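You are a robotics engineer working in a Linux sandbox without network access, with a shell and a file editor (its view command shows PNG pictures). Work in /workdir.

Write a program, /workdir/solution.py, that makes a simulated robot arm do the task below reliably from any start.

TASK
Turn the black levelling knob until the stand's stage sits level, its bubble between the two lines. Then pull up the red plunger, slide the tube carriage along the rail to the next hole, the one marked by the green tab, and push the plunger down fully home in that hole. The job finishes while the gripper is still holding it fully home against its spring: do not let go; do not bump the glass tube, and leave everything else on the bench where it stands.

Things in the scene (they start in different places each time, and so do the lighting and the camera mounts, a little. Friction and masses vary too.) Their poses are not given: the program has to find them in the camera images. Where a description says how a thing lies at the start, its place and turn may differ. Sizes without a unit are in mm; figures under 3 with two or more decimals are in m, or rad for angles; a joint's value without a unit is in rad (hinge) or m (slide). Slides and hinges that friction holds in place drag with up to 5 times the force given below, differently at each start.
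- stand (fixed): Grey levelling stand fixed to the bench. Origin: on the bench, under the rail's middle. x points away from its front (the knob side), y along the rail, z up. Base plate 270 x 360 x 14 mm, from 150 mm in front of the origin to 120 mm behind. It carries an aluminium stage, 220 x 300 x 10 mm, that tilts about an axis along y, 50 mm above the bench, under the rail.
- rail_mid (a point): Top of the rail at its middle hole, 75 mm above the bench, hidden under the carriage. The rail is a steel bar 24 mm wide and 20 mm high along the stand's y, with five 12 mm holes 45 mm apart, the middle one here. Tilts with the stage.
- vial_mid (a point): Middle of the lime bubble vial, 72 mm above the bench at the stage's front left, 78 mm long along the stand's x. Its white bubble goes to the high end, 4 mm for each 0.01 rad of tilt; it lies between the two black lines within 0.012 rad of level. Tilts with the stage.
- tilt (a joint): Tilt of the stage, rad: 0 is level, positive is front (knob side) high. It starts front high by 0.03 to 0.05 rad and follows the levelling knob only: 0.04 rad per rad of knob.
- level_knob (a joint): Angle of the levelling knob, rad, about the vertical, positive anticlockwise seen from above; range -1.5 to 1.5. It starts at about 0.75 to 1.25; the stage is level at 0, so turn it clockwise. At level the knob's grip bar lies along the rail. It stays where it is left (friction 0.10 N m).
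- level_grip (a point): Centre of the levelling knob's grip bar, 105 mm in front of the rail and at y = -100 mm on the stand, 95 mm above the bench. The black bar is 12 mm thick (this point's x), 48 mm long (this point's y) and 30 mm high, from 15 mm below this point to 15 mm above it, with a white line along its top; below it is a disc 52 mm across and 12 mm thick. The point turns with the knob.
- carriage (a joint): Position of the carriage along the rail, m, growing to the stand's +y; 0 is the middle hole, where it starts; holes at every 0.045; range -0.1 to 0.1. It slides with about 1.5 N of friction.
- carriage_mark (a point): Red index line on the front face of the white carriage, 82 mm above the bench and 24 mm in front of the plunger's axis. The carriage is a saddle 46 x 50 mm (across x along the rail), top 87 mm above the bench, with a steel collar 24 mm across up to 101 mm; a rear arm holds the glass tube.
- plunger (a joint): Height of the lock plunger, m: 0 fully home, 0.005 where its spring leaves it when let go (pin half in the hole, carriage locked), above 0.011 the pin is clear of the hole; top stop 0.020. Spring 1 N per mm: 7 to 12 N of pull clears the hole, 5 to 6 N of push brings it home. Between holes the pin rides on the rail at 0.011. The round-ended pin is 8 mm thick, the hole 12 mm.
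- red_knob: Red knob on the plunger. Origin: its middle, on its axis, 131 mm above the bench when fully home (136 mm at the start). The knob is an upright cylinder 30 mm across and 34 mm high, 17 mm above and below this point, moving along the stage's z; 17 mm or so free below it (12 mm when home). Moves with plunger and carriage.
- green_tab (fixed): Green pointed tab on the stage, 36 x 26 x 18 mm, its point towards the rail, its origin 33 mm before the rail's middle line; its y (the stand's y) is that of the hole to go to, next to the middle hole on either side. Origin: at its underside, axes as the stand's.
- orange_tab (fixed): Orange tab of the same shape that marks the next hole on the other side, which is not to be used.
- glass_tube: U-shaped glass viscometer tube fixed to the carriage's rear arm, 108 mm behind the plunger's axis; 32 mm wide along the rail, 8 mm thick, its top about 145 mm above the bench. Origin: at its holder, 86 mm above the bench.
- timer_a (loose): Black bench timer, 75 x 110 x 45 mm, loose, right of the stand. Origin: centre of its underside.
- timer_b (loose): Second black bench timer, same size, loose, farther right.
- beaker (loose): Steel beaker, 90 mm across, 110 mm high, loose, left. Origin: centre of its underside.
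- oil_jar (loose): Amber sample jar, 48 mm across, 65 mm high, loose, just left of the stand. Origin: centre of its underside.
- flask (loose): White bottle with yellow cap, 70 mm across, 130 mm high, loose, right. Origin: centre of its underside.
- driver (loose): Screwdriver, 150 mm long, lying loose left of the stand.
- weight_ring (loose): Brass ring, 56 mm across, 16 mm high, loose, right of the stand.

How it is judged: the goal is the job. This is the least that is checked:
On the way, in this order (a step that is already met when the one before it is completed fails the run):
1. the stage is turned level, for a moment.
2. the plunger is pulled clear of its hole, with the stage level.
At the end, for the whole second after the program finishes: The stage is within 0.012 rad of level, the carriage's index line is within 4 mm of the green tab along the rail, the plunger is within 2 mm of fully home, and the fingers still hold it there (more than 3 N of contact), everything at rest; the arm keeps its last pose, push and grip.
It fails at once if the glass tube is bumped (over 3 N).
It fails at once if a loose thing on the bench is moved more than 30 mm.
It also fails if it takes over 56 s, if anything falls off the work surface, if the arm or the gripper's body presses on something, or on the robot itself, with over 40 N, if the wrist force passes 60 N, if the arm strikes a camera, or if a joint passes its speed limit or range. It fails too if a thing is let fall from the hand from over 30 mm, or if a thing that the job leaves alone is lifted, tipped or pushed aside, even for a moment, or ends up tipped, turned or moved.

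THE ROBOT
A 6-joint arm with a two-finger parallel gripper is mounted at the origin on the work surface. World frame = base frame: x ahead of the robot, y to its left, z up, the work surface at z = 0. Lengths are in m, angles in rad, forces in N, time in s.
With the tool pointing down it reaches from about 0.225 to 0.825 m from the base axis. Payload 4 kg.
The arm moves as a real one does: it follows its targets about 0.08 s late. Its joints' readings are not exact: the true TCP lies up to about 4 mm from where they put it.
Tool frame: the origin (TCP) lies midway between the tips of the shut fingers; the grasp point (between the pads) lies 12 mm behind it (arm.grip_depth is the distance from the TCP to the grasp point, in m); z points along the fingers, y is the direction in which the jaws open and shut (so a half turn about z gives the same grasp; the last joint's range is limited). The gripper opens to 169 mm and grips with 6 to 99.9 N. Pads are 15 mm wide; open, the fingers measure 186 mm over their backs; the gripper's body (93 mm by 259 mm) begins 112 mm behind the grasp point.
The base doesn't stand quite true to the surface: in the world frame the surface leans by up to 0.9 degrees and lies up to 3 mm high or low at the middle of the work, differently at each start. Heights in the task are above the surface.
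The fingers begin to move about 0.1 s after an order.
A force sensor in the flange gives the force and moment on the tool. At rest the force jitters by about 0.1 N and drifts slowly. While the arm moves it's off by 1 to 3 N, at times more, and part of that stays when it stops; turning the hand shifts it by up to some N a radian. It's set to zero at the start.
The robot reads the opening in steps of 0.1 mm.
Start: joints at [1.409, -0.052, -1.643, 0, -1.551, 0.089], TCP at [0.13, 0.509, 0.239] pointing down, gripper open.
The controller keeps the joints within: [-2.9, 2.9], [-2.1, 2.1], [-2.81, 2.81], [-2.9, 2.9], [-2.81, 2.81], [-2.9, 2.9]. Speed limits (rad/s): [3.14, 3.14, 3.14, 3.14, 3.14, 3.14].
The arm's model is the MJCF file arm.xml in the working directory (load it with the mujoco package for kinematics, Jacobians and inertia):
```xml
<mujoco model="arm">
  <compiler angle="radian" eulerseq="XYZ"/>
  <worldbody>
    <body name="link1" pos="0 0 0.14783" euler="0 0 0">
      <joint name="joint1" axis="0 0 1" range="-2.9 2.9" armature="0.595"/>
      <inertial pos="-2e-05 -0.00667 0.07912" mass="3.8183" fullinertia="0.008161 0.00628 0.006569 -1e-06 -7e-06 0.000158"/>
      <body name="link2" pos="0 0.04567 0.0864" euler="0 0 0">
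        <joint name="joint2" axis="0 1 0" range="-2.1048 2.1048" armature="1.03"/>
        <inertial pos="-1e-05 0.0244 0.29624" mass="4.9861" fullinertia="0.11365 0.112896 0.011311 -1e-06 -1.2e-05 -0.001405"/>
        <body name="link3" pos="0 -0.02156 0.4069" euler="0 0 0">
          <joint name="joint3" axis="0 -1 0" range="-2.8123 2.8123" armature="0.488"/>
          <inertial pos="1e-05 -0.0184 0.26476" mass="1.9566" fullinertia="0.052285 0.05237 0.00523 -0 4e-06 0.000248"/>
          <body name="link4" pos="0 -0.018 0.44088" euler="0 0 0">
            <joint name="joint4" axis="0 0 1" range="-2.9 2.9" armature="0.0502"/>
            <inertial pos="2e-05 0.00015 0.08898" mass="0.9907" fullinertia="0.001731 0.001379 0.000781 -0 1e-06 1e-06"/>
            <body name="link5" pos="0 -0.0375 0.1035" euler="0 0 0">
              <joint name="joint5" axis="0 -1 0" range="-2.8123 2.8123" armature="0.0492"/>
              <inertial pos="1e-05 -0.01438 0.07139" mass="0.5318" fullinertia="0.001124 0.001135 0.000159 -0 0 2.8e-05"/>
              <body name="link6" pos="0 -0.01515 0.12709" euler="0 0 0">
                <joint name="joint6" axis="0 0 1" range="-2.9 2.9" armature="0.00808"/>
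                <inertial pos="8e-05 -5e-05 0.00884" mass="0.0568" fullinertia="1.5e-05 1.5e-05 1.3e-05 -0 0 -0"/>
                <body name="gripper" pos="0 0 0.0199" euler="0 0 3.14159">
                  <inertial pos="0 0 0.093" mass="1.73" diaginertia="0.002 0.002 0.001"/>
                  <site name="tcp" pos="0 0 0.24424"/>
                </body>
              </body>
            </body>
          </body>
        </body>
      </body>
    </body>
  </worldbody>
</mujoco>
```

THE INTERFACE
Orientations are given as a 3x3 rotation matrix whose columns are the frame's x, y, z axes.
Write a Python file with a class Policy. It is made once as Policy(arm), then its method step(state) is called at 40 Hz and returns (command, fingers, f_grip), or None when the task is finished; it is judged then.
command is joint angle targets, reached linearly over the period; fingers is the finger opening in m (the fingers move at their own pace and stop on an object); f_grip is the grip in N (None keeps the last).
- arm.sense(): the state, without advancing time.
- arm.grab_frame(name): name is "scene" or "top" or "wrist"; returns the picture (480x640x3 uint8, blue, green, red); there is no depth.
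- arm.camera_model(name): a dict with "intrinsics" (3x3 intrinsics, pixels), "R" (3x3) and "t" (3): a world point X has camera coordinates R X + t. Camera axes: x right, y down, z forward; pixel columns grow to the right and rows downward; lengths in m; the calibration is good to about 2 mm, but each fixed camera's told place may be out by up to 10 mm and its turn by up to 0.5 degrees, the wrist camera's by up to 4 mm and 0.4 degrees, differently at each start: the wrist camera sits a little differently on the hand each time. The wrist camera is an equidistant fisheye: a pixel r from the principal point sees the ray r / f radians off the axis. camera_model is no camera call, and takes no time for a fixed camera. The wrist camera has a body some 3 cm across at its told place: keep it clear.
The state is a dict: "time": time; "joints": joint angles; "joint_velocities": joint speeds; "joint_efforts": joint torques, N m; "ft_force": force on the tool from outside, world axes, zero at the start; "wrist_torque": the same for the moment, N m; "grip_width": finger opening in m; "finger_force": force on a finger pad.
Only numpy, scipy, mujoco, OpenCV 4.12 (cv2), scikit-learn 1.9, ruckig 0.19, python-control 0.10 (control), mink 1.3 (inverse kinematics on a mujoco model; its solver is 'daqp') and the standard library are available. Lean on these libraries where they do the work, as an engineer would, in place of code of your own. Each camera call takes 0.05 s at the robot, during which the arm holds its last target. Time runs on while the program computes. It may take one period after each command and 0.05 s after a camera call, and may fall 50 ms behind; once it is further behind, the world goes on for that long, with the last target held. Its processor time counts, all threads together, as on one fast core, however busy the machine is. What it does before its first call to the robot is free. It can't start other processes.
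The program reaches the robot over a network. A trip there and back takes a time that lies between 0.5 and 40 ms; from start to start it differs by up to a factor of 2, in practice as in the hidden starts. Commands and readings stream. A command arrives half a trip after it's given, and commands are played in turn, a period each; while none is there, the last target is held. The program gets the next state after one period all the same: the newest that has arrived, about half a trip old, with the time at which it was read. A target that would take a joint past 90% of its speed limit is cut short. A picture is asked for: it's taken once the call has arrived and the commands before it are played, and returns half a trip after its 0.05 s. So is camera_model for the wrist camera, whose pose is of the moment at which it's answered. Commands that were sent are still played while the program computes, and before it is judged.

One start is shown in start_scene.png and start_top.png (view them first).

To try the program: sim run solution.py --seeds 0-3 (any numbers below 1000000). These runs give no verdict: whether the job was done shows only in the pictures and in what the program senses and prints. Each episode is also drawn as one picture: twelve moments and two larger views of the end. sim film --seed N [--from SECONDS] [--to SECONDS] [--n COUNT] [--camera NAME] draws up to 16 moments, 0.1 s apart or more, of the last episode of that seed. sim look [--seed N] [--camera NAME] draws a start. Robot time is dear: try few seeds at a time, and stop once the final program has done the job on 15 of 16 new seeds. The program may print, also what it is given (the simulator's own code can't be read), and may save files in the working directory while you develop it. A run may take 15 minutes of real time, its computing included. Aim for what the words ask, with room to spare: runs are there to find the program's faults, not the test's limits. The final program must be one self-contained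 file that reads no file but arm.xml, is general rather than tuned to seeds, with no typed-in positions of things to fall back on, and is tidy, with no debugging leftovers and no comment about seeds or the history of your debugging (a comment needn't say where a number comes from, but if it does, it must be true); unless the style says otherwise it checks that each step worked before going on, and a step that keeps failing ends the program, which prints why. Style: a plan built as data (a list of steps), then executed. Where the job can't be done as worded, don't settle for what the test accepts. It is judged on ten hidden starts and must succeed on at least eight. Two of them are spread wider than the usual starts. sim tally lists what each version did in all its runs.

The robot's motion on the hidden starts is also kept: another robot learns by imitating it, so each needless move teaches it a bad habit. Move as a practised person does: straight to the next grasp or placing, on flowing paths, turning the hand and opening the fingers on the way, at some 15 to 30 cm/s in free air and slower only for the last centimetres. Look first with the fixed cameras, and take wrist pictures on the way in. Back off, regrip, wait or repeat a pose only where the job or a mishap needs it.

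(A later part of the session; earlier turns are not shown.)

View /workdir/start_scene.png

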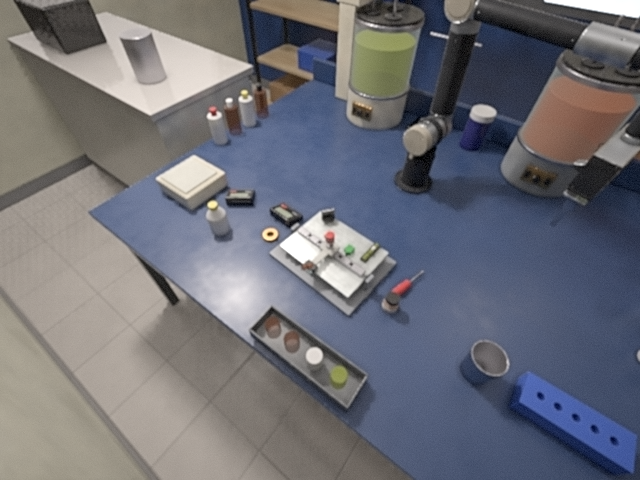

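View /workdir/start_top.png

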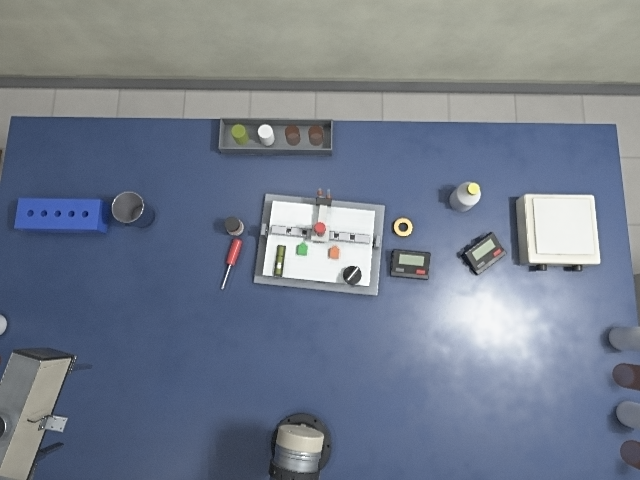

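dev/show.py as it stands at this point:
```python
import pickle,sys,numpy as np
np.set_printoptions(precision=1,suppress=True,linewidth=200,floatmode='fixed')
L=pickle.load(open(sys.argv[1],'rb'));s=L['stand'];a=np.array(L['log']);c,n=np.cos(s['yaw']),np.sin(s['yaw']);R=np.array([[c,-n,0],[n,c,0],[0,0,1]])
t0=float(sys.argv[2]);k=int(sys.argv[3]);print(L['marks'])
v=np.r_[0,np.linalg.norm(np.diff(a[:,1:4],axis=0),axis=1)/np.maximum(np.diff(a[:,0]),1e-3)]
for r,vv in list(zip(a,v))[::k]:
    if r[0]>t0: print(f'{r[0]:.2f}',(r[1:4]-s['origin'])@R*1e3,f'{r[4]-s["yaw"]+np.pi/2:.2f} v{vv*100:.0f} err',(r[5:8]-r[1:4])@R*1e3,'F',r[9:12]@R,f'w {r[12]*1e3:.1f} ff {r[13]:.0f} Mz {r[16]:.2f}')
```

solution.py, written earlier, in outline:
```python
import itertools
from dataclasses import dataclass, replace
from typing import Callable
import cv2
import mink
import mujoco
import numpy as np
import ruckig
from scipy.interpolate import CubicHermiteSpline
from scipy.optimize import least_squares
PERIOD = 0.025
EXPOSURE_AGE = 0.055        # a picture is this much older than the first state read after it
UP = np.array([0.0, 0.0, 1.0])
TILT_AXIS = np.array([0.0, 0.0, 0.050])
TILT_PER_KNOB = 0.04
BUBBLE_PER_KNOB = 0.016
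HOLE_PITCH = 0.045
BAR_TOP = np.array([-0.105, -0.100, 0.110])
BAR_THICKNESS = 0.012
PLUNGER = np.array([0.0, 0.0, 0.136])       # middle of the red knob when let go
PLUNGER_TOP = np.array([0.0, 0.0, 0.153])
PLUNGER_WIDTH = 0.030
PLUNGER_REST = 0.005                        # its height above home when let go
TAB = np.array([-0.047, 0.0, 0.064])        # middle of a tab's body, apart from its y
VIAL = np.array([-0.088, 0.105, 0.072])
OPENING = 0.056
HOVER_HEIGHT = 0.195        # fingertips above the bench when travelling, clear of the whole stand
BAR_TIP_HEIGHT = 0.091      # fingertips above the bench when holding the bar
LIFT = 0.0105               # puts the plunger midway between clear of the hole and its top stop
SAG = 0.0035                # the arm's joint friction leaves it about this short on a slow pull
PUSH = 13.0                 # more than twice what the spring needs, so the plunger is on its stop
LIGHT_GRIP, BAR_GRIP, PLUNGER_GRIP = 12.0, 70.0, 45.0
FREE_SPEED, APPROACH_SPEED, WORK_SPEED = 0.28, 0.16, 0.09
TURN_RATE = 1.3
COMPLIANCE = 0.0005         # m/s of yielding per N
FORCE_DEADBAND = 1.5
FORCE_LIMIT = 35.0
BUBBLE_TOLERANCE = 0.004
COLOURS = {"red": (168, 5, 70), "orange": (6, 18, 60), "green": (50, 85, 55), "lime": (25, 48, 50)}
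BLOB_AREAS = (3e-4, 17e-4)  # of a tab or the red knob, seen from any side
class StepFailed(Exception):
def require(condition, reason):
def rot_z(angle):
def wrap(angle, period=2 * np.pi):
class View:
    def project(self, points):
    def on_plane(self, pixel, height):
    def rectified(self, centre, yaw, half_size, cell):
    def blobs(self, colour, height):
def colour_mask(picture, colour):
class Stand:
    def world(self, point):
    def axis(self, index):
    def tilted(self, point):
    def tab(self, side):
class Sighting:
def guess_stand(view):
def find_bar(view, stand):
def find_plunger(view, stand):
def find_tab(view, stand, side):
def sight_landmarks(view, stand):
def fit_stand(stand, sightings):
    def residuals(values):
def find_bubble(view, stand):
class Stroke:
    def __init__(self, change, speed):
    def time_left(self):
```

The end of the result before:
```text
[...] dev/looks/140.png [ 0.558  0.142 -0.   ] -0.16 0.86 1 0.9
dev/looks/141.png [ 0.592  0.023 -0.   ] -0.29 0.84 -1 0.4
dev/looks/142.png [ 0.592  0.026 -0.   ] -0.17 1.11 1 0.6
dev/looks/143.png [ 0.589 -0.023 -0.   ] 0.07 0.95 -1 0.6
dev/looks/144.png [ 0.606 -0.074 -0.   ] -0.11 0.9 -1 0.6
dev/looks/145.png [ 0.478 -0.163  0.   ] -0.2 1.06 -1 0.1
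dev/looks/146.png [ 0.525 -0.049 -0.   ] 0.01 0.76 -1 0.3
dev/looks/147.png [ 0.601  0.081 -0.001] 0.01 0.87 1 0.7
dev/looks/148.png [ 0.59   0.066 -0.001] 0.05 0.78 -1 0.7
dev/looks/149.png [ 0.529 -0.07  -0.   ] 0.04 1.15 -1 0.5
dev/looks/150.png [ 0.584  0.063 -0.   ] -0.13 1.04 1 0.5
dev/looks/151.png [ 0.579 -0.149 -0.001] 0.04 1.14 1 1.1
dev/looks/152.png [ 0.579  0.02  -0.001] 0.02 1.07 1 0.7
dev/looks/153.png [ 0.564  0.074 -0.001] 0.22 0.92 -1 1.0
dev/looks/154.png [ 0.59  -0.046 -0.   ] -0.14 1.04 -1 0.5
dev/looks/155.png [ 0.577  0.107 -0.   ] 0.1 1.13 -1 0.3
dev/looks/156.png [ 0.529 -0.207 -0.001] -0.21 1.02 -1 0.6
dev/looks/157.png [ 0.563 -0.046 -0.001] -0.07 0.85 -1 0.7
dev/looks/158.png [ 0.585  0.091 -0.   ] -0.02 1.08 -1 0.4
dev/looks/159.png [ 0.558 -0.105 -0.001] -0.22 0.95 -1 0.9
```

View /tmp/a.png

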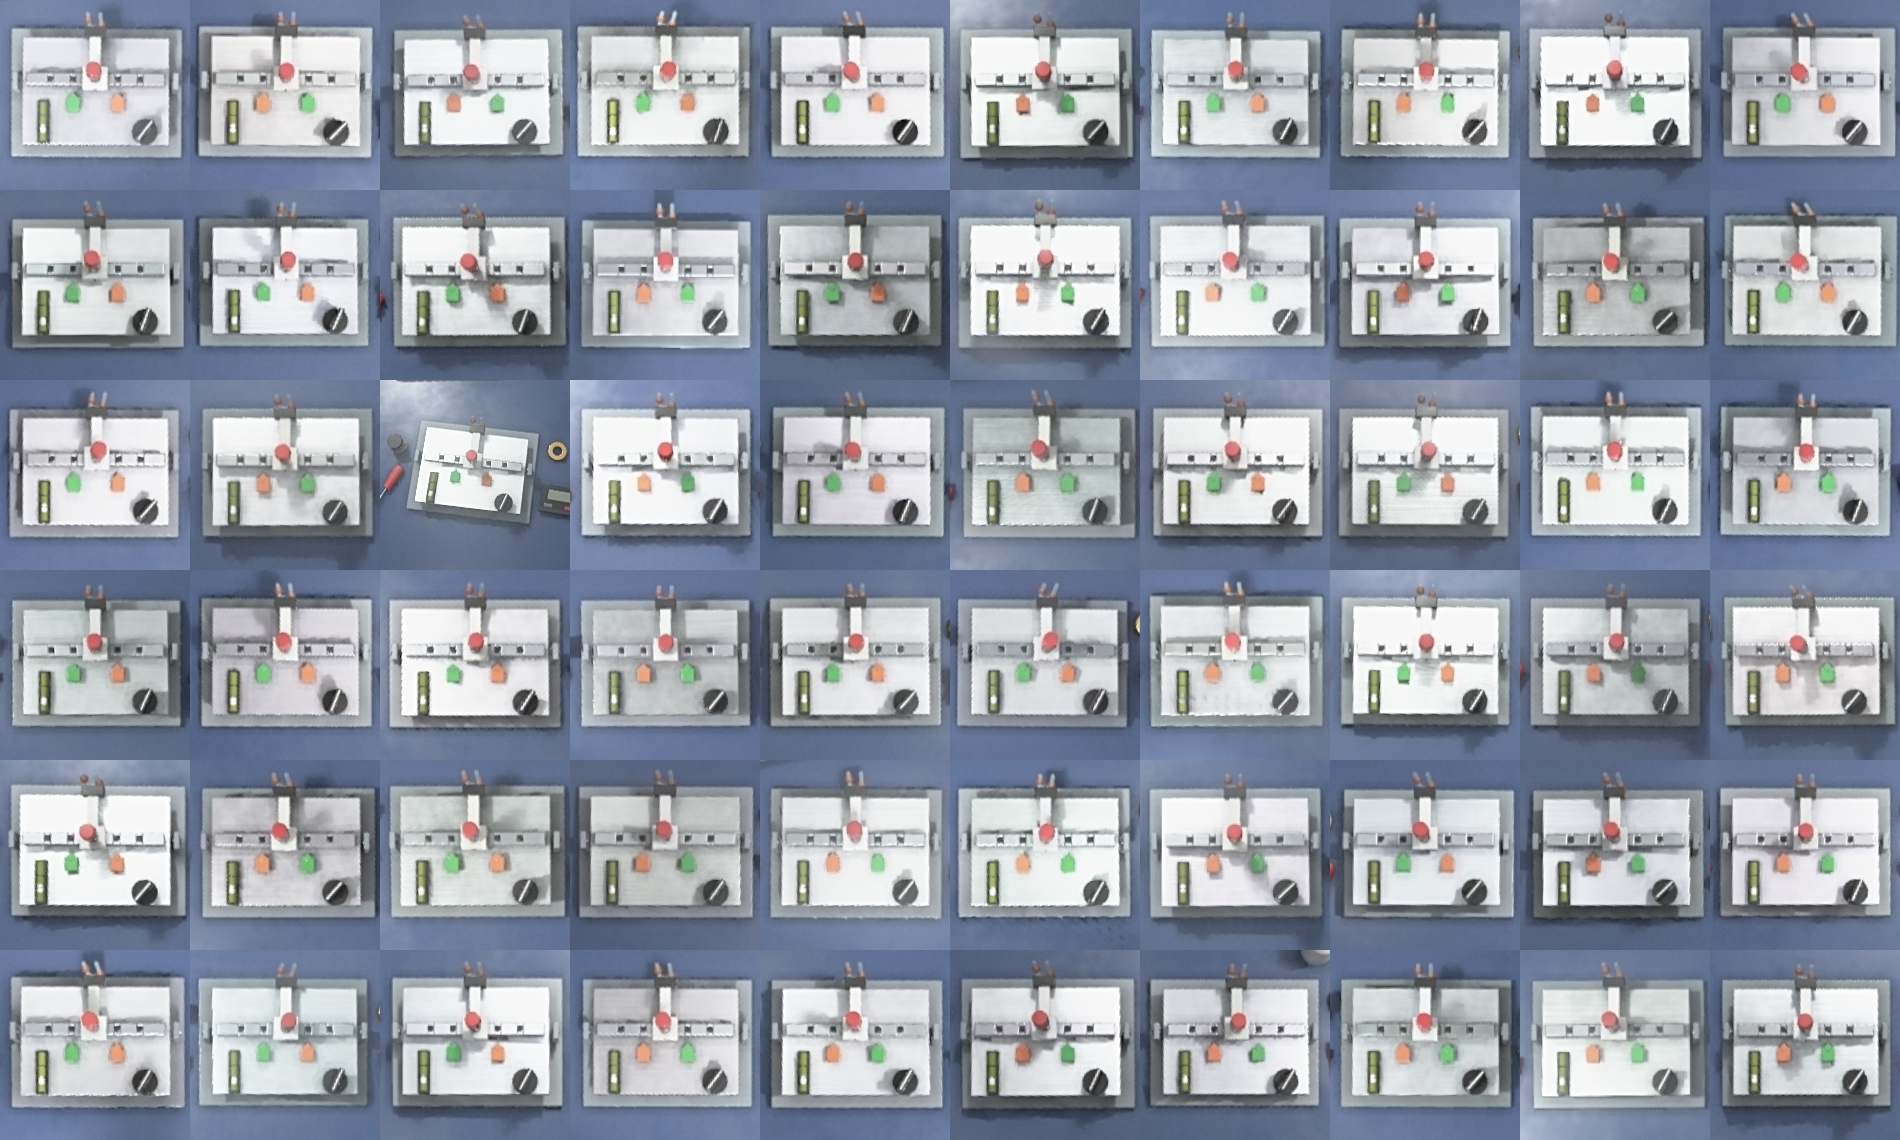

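```bash
cd /workdir; python dev/show.py dev/r_5962.pkl 1.8 3 | head -130; python - <<'E'
import sys,pickle;sys.path.insert(0,'.')
from solution import *
T=[]
for f in ('5471','5962','5193'):
    L=pickle.load(open(f'dev/r_{f}.pkl','rb'));s=Stand(**L['stand']);s.knob=0
    V=[View(**v) for a,v in L['views'] if a==('scene',)][:2]
    print(L['bub'])
    r=[]
    for v in V:
        p,g=v.rectified(s.world(VIAL),s.yaw,.08,.001);r+=[p,np.dstack([colour_mask(p,'lime')]*3)]
    T.append(np.hstack(r))
cv2.imwrite('/tmp/a.png',cv2.resize(np.vstack(T),None,fx=2.5,fy=2.5))
im=cv2.imread('dev/looks/122.png');h=cv2.cvtColor(cv2.GaussianBlur(im,(3,3),.7),cv2.COLOR_BGR2HSV)
print(h[235,292],h[257,275],h[260,307],im[235,292])
E
```

View /tmp/a.png

```text
[('find the stand', 0.0083), ('grasp the levelling knob', 0.0083), ('turn the stage level', 3.7083), ('let go of the knob', 4.9583), ('grasp the plunger', 5.5), ('pull the plunger clear', 7.2167), ('slide to the green tab', 7.6917), ('slide to the green tab', 10.3417), ('slide to the green tab', 12.2167)]
1.87 [-227.1   17.5  208.5] 1.71 v28 err [ 23.6 -21.5  -1.5] F [ 3.4 -0.3 -0.3] w 56.0 ff 0 Mz -0.10
1.94 [-212.6    2.7  206.7] 1.64 v28 err [ 23.8 -21.5  -1.3] F [ 3.4 -0.7 -0.2] w 56.0 ff 0 Mz -0.08
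2.02 [-197.8  -12.1  205.1] 1.57 v28 err [ 23.9 -21.6  -1.3] F [ 4.1 -1.0  0.9] w 56.0 ff 0 Mz -0.10
2.09 [-183.1  -26.8  203.5] 1.50 v28 err [ 23.9 -21.7  -1.3] F [ 4.8 -0.9  1.2] w 56.0 ff 0 Mz -0.10
2.17 [-168.3  -41.5  202.0] 1.43 v28 err [ 23.9 -21.8  -1.3] F [ 4.0 -0.8  0.6] w 56.0 ff 0 Mz -0.12
2.24 [-153.6  -56.2  200.5] 1.36 v28 err [ 23.2 -21.1  -1.4] F [ 3.3 -1.2  0.0] w 56.0 ff 0 Mz -0.11
2.32 [-139.1  -70.7  198.9] 1.30 v27 err [ 20.1 -18.0  -2.2] F [ 4.2 -2.1 -0.2] w 56.0 ff 0 Mz -0.15
2.39 [-125.9  -85.0  197.0] 1.24 v25 err [ 14.4 -11.3  -4.9] F [ 5.2 -6.9  0.7] w 56.0 ff 0 Mz -0.14
2.47 [-116.4  -94.4  193.6] 1.19 v16 err [ 8.6 -5.6 -8.7] F [ 4.7 -3.6  1.2] w 56.0 ff 0 Mz -0.14
2.61 [-107.9 -100.7  186.1] 1.16 v3 err [  1.5  -0.4 -11.4] F [ 4.1 -2.5  0.7] w 56.0 ff 0 Mz -0.15
2.68 [-106.1 -100.6  181.1] 1.16 v11 err [  1.5  -1.4 -18.7] F [ 4.5 -2.6  3.2] w 56.0 ff 0 Mz -0.15
2.76 [-104.9 -100.0  169.8] 1.16 v17 err [  1.9  -2.8 -19.9] F [3.3 0.5 0.8] w 56.0 ff 0 Mz -0.14
2.83 [-103.2 -101.1  156.7] 1.16 v18 err [  0.5  -1.8 -18.8] F [ 5.1 -2.6  0.4] w 56.0 ff 0 Mz -0.15
2.91 [-102.5 -101.9  144.1] 1.16 v17 err [ -0.2  -0.9 -18.2] F [ 5.0 -2.6  0.2] w 56.0 ff 0 Mz -0.16
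2.98 [-102.4 -102.2  132.0] 1.16 v16 err [ -0.3  -0.7 -17.9] F [-0.2 -0.7  0.6] w 56.0 ff 0 Mz -0.16
3.06 [-102.5 -101.9  120.1] 1.16 v16 err [ -0.2  -1.0 -16.0] F [-0.7 -0.4 -0.3] w 56.0 ff 0 Mz -0.17
3.13 [-102.8 -101.5  109.0] 1.16 v14 err [  0.1  -1.4 -12.2] F [-1.3 -0.3 -0.3] w 56.0 ff 0 Mz -0.15
3.21 [-103.0 -101.9  100.2] 1.16 v10 err [ 0.3 -0.9 -7.4] F [-0.5 -0.4 -0.5] w 56.0 ff 0 Mz -0.17
3.28 [-103.1 -102.1   94.5] 1.16 v6 err [ 0.3 -0.8 -3.1] F [-1.6 -0.2 -0.6] w 56.0 ff 0 Mz -0.14
3.36 [-103.0 -102.3   92.0] 1.16 v2 err [ 0.2 -0.5 -0.7] F [ 0.0  0.2 -0.2] w 56.0 ff 0 Mz -0.15
3.43 [-102.7 -102.5   91.5] 1.16 v0 err [-0.0 -0.4 -0.2] F [ 0.0 -0.1 -0.2] w 55.7 ff 0 Mz -0.15
3.51 [-102.6 -102.6   91.5] 1.16 v0 err [-0.1 -0.2 -0.2] F [ 0.1  0.1 -0.2] w 44.0 ff 0 Mz -0.16
3.58 [-102.5 -102.7   91.5] 1.16 v0 err [-0.2 -0.1 -0.2] F [-0.1  0.0 -0.2] w 26.6 ff 0 Mz -0.16
3.66 [-101.9 -101.5   91.5] 1.16 v5 err [-0.8 -1.4 -0.2] F [0.1 3.4 4.3] w 12.0 ff 13 Mz -0.15
3.73 [-101.9 -101.5   91.6] 1.16 v0 err [-0.8 -1.3 -0.2] F [1.4 3.3 3.7] w 11.7 ff 70 Mz -0.15
3.81 [-101.9 -101.5   91.5] 1.16 v0 err [-0.8 -1.3 -0.2] F [1.0 3.1 4.2] w 11.7 ff 70 Mz -0.14
3.88 [-101.9 -101.5   91.6] 1.15 v0 err [-0.8 -1.2 -0.2] F [1.1 2.9 4.0] w 11.7 ff 70 Mz -0.03
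3.96 [-101.9 -101.5   91.5] 1.13 v0 err [-0.8 -1.2 -0.2] F [0.6 2.5 4.4] w 11.7 ff 70 Mz -0.02
4.03 [-101.9 -101.5   91.5] 1.09 v0 err [-0.7 -1.1 -0.2] F [1.8 2.2 4.4] w 11.7 ff 70 Mz -0.03
4.11 [-102.0 -101.6   91.5] 1.02 v0 err [-0.7 -1.0 -0.2] F [0.6 2.3 4.0] w 11.7 ff 70 Mz -0.03
4.18 [-102.1 -101.7   91.6] 0.93 v0 err [-0.6 -0.8 -0.2] F [1.2 2.2 3.7] w 11.7 ff 70 Mz -0.05
4.26 [-102.2 -101.8   91.6] 0.83 v0 err [-0.5 -0.7 -0.2] F [1.1 3.0 3.9] w 11.7 ff 70 Mz -0.06
4.33 [-102.3 -101.9   91.5] 0.74 v0 err [-0.4 -0.6 -0.2] F [0.7 2.0 4.4] w 11.7 ff 70 Mz -0.07
4.41 [-102.4 -102.0   91.5] 0.64 v0 err [-0.3 -0.5 -0.2] F [1.0 2.0 4.1] w 11.7 ff 70 Mz -0.09
4.48 [-102.5 -102.1   91.5] 0.54 v0 err [-0.2 -0.4 -0.2] F [0.0 1.9 3.3] w 11.7 ff 70 Mz -0.08
4.56 [-102.7 -102.2   91.5] 0.45 v0 err [-0.0 -0.4 -0.2] F [-0.1  1.2  3.6] w 11.7 ff 70 Mz -0.11
4.63 [-102.8 -102.2   91.5] 0.35 v0 err [ 0.1 -0.3 -0.2] F [0.6 1.4 3.3] w 11.7 ff 70 Mz -0.11
4.71 [-103.0 -102.3   91.5] 0.25 v0 err [ 0.3 -0.3 -0.2] F [-0.3  1.7  3.9] w 11.7 ff 70 Mz -0.10
4.78 [-103.1 -102.3   91.5] 0.16 v0 err [ 0.4 -0.2 -0.2] F [-0.6  1.3  3.7] w 11.7 ff 70 Mz -0.12
4.86 [-103.2 -102.3   91.5] 0.09 v0 err [ 0.5 -0.2 -0.2] F [-0.7  2.7  4.2] w 11.7 ff 70 Mz -0.14
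4.93 [-103.3 -102.3   91.5] 0.04 v0 err [ 0.6 -0.1 -0.2] F [-1.1  2.7  3.9] w 11.7 ff 70 Mz -0.14
5.08 [-103.3 -102.3   91.5] 0.01 v0 err [ 0.6 -0.1 -0.2] F [-0.4  3.5  4.0] w 11.7 ff 70 Mz -0.13
5.15 [-103.3 -102.3   91.5] 0.00 v0 err [ 0.6 -0.1 -0.2] F [-1.0  4.1  2.8] w 12.0 ff 12 Mz -0.15
5.22 [-102.6 -103.3   91.3] 0.00 v1 err [-0.1  0.9  0.2] F [0.4 0.1 0.5] w 23.7 ff 0 Mz -0.24
5.30 [-102.6 -103.2   91.2] 0.00 v0 err [-0.1  0.8  2.3] F [ 0.9  0.3 -0.1] w 41.1 ff 0 Mz -0.24
5.38 [-103.1 -103.3   91.2] 0.00 v2 err [0.4 0.9 8.9] F [1.0 0.6 0.1] w 52.8 ff 0 Mz -0.25
5.45 [-105.2 -104.0   93.5] 0.00 v7 err [ 2.5  1.6 18.7] F [ 0.7  0.3 -3.7] w 55.4 ff 0 Mz -0.26
5.53 [-105.9 -104.2  103.0] 0.00 v16 err [ 3.3  1.9 26.1] F [ 0.3  0.5 -2.5] w 55.9 ff 0 Mz -0.24
5.60 [-104.9 -103.8  118.1] 0.00 v22 err [ 3.8  2.9 29.9] F [ 1.4  0.1 -1.9] w 56.0 ff 0 Mz -0.25
5.67 [-103.7 -102.9  136.6] 0.00 v26 err [ 7.3  6.6 29.7] F [ 0.7 -1.1 -1.4] w 56.0 ff 0 Mz -0.27
5.75 [-100.8 -100.3  156.0] 0.00 v27 err [13.2 12.3 25.1] F [-0.8  0.0 -0.0] w 56.0 ff 0 Mz -0.25
5.83 [-93.0 -94.5 173.8] -0.00 v27 err [17.9 18.5 16.7] F [-1.1 -1.3  3.0] w 56.0 ff 0 Mz -0.25
5.90 [-81.7 -84.6 186.5] -0.00 v27 err [21.4 22.6  8.1] F [-1.1 -1.2  2.3] w 56.0 ff 0 Mz -0.25
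5.97 [-67.8 -71.5 193.4] -0.00 v28 err [22.6 24.0  1.9] F [-0.1 -0.8  1.7] w 56.0 ff 0 Mz -0.26
6.05 [-52.9 -57.1 195.6] -0.00 v28 err [22.8 24.0 -0.2] F [ 1.2 -0.9  0.6] w 56.0 ff 0 Mz -0.27
6.12 [-37.9 -42.1 195.5] -0.00 v29 err [21.2 21.8 -0.8] F [ 0.0  0.4 -0.1] w 56.0 ff 0 Mz -0.24
6.20 [-23.0 -27.1 194.9] 0.00 v26 err [16.3 16.4 -3.0] F [0.3 0.8 0.2] w 56.0 ff 0 Mz -0.26
6.28 [-11.5 -16.1 193.1] 0.00 v19 err [10.8 11.1 -7.0] F [1.3 1.8 0.6] w 56.0 ff 0 Mz -0.26
6.42 [ -1.3  -5.8 183.5] 0.00 v11 err [ 2.9  3.1 -6.4] F [ 1.2  1.7 -1.9] w 56.0 ff 0 Mz -0.22
6.49 [ -0.4  -4.8 180.7] 0.00 v5 err [  1.4   3.5 -15.0] F [ 0.7 -0.1  1.7] w 56.0 ff 0 Mz -0.24
6.57 [  3.0  -2.0 173.3] 0.00 v14 err [ -2.9   1.9 -19.7] F [4.1 1.0 0.8] w 56.0 ff 0 Mz -0.24
6.64 [  2.1  -0.5 161.3] 0.00 v17 err [ -2.1   0.5 -18.9] F [ 0.2 -0.0  0.6] w 56.0 ff 0 Mz -0.26
6.72 [  1.0  -0.2 148.7] -0.00 v16 err [ -1.0   0.2 -15.2] F [-0.8 -1.0  0.2] w 56.0 ff 0 Mz -0.25
6.79 [  0.4  -0.2 137.9] -0.00 v13 err [ -0.4   0.2 -10.2] F [-0.4 -1.1 -1.6] w 56.0 ff 0 Mz -0.26
6.87 [  0.1  -0.3 130.3] -0.00 v9 err [-0.0  0.3 -5.2] F [-0.6 -0.1 -1.8] w 56.0 ff 0 Mz -0.24
6.94 [ -0.0  -0.3 126.0] -0.00 v4 err [ 0.1  0.3 -1.5] F [-0.1  0.4  0.2] w 56.0 ff 0 Mz -0.23
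7.02 [  0.1  -0.2 124.7] -0.00 v1 err [-0.1  0.2 -0.2] F [-0.1  0.1  0.7] w 56.0 ff 0 Mz -0.23
7.09 [  0.3  -0.1 124.6] -0.00 v0 err [-0.2  0.1 -0.1] F [-0.3  0.0  1.5] w 49.0 ff 0 Mz -0.25
7.17 [  0.3  -0.1 124.6] -0.00 v0 err [-0.2  0.1 -0.1] F [-0.6  0.0  1.6] w 32.6 ff 0 Mz -0.25
7.24 [  0.9  -0.1 124.5] -0.00 v1 err [-0.8  0.1  0.1] F [ 1.4  0.9 -0.1] w 29.4 ff 45 Mz -0.24
7.32 [  0.9  -0.1 124.6] -0.00 v0 err [-0.8  0.1  1.2] F [2.0 0.6 1.3] w 29.4 ff 45 Mz -0.25
7.39 [  0.9  -0.1 124.6] -0.00 v0 err [-0.7  0.1  4.4] F [ 2.7 -0.0  0.7] w 29.4 ff 45 Mz -0.25
7.47 [  0.8  -0.1 125.3] -0.00 v2 err [-0.6  0.1  8.0] F [ 5.3  0.9 -0.5] w 29.4 ff 45 Mz -0.23
7.54 [  0.8  -0.2 128.1] -0.00 v4 err [-0.4  0.2  8.8] F [ 5.4  1.4 -2.7] w 29.4 ff 45 Mz -0.23
7.62 [  0.8  -0.2 131.2] -0.00 v4 err [-0.3  0.2  7.3] F [ 5.7  0.8 -5.9] w 29.4 ff 45 Mz -0.25
7.69 [  0.8  -0.2 133.0] -0.00 v2 err [-0.1  0.3  5.6] F [ 5.7  1.4 -7.4] w 29.4 ff 45 Mz -0.25
7.77 [  0.8  -0.3 133.5] -0.00 v0 err [0.1 0.6 5.1] F [ 6.1  1.4 -8.1] w 29.4 ff 45 Mz -0.23
7.84 [  0.9  -0.3 133.7] -0.00 v0 err [0.2 2.2 4.8] F [ 5.8  1.2 -8.7] w 29.4 ff 45 Mz -0.25
7.92 [  0.9  -0.2 134.1] -0.00 v1 err [0.3 5.4 4.1] F [ 4.7  0.9 -8.9] w 29.4 ff 45 Mz -0.23
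7.99 [  0.9  -0.1 134.3] -0.00 v0 err [ 0.4 10.3  3.5] F [ 4.1 -3.5 -8.7] w 29.4 ff 45 Mz -0.23
8.07 [  0.9   1.1 134.0] -0.00 v3 err [ 0.5 15.5  3.3] F [ 3.6 -7.9 -7.9] w 29.4 ff 45 Mz -0.23
8.14 [  0.9   6.1 133.5] 0.00 v8 err [ 0.6 17.1  3.3] F [ 3.1 -7.0 -7.7] w 29.4 ff 45 Mz -0.22
8.22 [  0.9  12.4 133.1] -0.00 v9 err [ 0.6 17.5  3.2] F [ 2.1 -7.2 -7.8] w 29.4 ff 45 Mz -0.24
8.29 [  0.8  19.0 132.7] 0.00 v9 err [ 0.7 17.0  3.2] F [ 2.6 -6.3 -6.6] w 29.4 ff 45 Mz -0.23
8.37 [  0.7  25.4 132.3] 0.00 v8 err [ 0.8 15.3  3.2] F [ 2.7 -6.3 -6.0] w 29.4 ff 45 Mz -0.25
8.44 [  0.7  30.7 132.0] 0.00 v7 err [ 0.9 12.8  3.3] F [ 1.9 -5.5 -5.8] w 29.4 ff 45 Mz -0.23
8.52 [  0.7  34.5 131.8] 0.00 v4 err [ 0.9 10.2  3.4] F [ 1.8 -5.4 -5.4] w 29.4 ff 45 Mz -0.25
8.59 [  0.7  36.5 131.7] 0.00 v2 err [1.0 8.4 3.4] F [ 1.8 -5.0 -5.1] w 29.4 ff 45 Mz -0.23
8.67 [  0.6  37.1 131.7] 0.00 v0 err [1.0 7.7 3.4] F [ 2.2 -5.7 -5.3] w 29.4 ff 45 Mz -0.23
8.74 [  0.6  37.2 131.7] 0.00 v0 err [1.0 7.7 3.4] F [ 1.9 -5.9 -5.5] w 29.4 ff 45 Mz -0.24
8.82 [  0.6  37.2 131.7] 0.00 v0 err [1.0 7.7 3.4] F [ 1.9 -6.0 -5.1] w 29.4 ff 45 Mz -0.23
8.89 [  0.6  37.2 131.7] 0.00 v0 err [1.0 7.7 3.4] F [ 2.1 -6.1 -5.3] w 29.4 ff 45 Mz -0.24
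8.97 [  0.6  37.2 131.7] 0.00 v0 err [1.1 7.7 3.4] F [ 1.8 -6.0 -5.2] w 29.4 ff 45 Mz -0.24
9.04 [  0.6  37.2 131.7] 0.00 v0 err [1.1 7.7 3.4] F [ 1.9 -6.0 -5.5] w 29.4 ff 45 Mz -0.23
9.12 [  0.6  37.2 131.7] 0.00 v0 err [1.1 7.7 3.4] F [ 2.0 -5.9 -5.1] w 29.4 ff 45 Mz -0.23
9.19 [  0.6  37.2 131.7] 0.00 v0 err [1.1 7.7 3.4] F [ 2.1 -5.9 -5.2] w 29.4 ff 45 Mz -0.23
9.27 [  0.7  37.2 131.7] 0.00 v0 err [1.1 7.7 3.4] F [ 2.1 -5.7 -5.2] w 29.4 ff 45 Mz -0.23
9.34 [  0.7  37.2 131.7] 0.00 v0 err [1.1 7.7 3.4] F [ 1.8 -6.1 -5.4] w 29.4 ff 45 Mz -0.23
9.42 [  0.7  37.2 131.7] 0.00 v0 err [1.2 7.7 3.4] F [ 2.3 -5.8 -5.0] w 29.4 ff 45 Mz -0.24
9.49 [  0.7  37.2 131.7] 0.00 v0 err [1.2 7.7 3.4] F [ 2.0 -5.9 -4.9] w 29.4 ff 45 Mz -0.24
9.57 [  0.6  37.2 131.7] 0.00 v0 err [1.2 7.7 3.4] F [ 1.9 -5.8 -5.2] w 29.4 ff 45 Mz -0.23
9.64 [  0.7  37.2 131.7] 0.00 v0 err [1.2 7.7 3.4] F [ 1.9 -6.1 -5.2] w 29.4 ff 45 Mz -0.23
9.72 [  0.7  37.2 131.7] 0.00 v0 err [1.2 7.7 3.4] F [ 1.9 -5.8 -5.3] w 29.4 ff 45 Mz -0.23
9.79 [  0.7  37.2 131.7] 0.00 v0 err [1.2 7.7 3.4] F [ 2.1 -5.9 -5.3] w 29.4 ff 45 Mz -0.23
9.87 [  0.7  37.2 131.7] 0.00 v0 err [1.2 7.7 3.4] F [ 1.9 -5.8 -5.0] w 29.4 ff 45 Mz -0.23
9.94 [  0.7  37.2 131.7] 0.00 v0 err [1.3 7.7 3.4] F [ 2.0 -6.1 -5.4] w 29.4 ff 45 Mz -0.23
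10.02 [  0.7  37.2 131.7] 0.00 v0 err [1.3 7.7 3.4] F [ 1.9 -5.9 -5.3] w 29.4 ff 45 Mz -0.23
10.09 [  0.7  37.2 131.7] 0.00 v0 err [1.3 7.7 3.4] F [ 1.9 -5.8 -5.3] w 29.4 ff 45 Mz -0.24
10.17 [  0.7  37.2 131.7] 0.00 v0 err [1.3 7.7 3.7] F [ 1.9 -6.0 -5.3] w 29.4 ff 45 Mz -0.23
10.24 [  0.7  37.2 131.8] 0.00 v0 err [1.3 7.7 5.0] F [ 1.8 -5.9 -5.8] w 29.4 ff 45 Mz -0.24
10.32 [  0.7  37.2 132.3] 0.00 v1 err [1.3 7.7 5.9] F [ 2.0 -6.1 -6.6] w 29.4 ff 45 Mz -0.24
10.39 [  0.7  37.2 133.3] 0.00 v1 err [1.4 7.7 5.2] F [ 2.0 -5.9 -7.0] w 29.4 ff 45 Mz -0.23
10.47 [  0.7  37.2 133.7] 0.00 v0 err [1.4 7.7 3.8] F [ 1.7 -5.4 -7.6] w 29.4 ff 45 Mz -0.21
10.54 [  0.7  37.2 133.7] 0.00 v0 err [1.4 7.7 2.4] F [ 1.6 -5.2 -7.3] w 29.4 ff 45 Mz -0.21
10.62 [  0.7  37.2 133.7] 0.00 v0 err [1.4 7.7 1.6] F [ 1.6 -5.2 -7.4] w 29.4 ff 45 Mz -0.20
10.69 [  0.7  37.2 133.5] 0.00 v0 err [1.3 7.6 1.7] F [ 0.7 -5.2 -7.1] w 29.4 ff 45 Mz -0.22
10.77 [  0.7  37.2 133.4] 0.00 v0 err [1.3 7.6 1.8] F [ 0.3 -5.5 -6.8] w 29.4 ff 45 Mz -0.22
10.84 [  0.7  37.2 133.4] 0.00 v0 err [1.3 7.6 1.8] F [ 0.2 -5.7 -6.8] w 29.4 ff 45 Mz -0.22
10.92 [  0.7  37.2 133.4] 0.00 v0 err [1.3 7.6 1.8] F [ 0.2 -5.4 -6.8] w 29.4 ff 45 Mz -0.23
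10.99 [  0.7  37.2 133.4] 0.00 v0 err [1.3 7.6 1.8] F [ 0.4 -5.8 -6.8] w 29.4 ff 45 Mz -0.23
11.07 [  0.7  37.2 133.4] 0.00 v0 err [1.3 7.6 1.8] F [-0.0 -5.6 -7.0] w 29.4 ff 45 Mz -0.22
11.14 [  0.7  37.2 133.4] 0.00 v0 err [1.3 7.6 1.8] F [ 0.3 -5.4 -6.8] w 29.4 ff 45 Mz -0.22
11.22 [  0.7  37.2 133.4] 0.00 v0 err [1.3 7.6 1.8] F [ 0.2 -5.5 -6.8] w 29.4 ff 45 Mz -0.23
11.29 [  0.7  37.2 133.4] 0.00 v0 err [1.3 7.6 1.8] F [ 0.1 -5.5 -6.4] w 29.4 ff 45 Mz -0.23
11.37 [  0.7  37.2 133.4] 0.00 v0 err [1.3 7.6 1.8] F [ 0.2 -5.6 -6.9] w 29.4 ff 45 Mz -0.22
11.44 [  0.7  37.2 133.4] 0.00 v0 err [1.3 7.6 1.8] F [ 0.4 -5.5 -6.9] w 29.4 ff 45 Mz -0.22
11.52 [  0.7  37.2 133.4] 0.00 v0 err [1.3 7.6 1.8] F [ 0.2 -5.5 -6.9] w 29.4 ff 45 Mz -0.23
11.59 [  0.7  37.2 133.4] 0.00 v0 err [1.3 7.6 1.8] F [ 0.4 -5.5 -6.7] w 29.4 ff 45 Mz -0.23
11.67 [  0.7  37.2 133.4] 0.00 v0 err [1.3 7.6 1.8] F [ 0.5 -5.4 -6.9] w 29.4 ff 45 Mz -0.22
[np.float64(-0.02541938265218137), np.float64(-0.009393504331706517)]
[np.float64(-0.0227149137639499), np.float64(-0.005835348028758725)]
[np.float64(0.030018821160251046), np.float64(0.015148887621220845)]
[  0  86 219] [ 64  72 198] [  7  86 184] [146 147 221]
Exception ignored on flushing sys.stdout:
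BrokenPipeError: [Errno 32] Broken pipe
```

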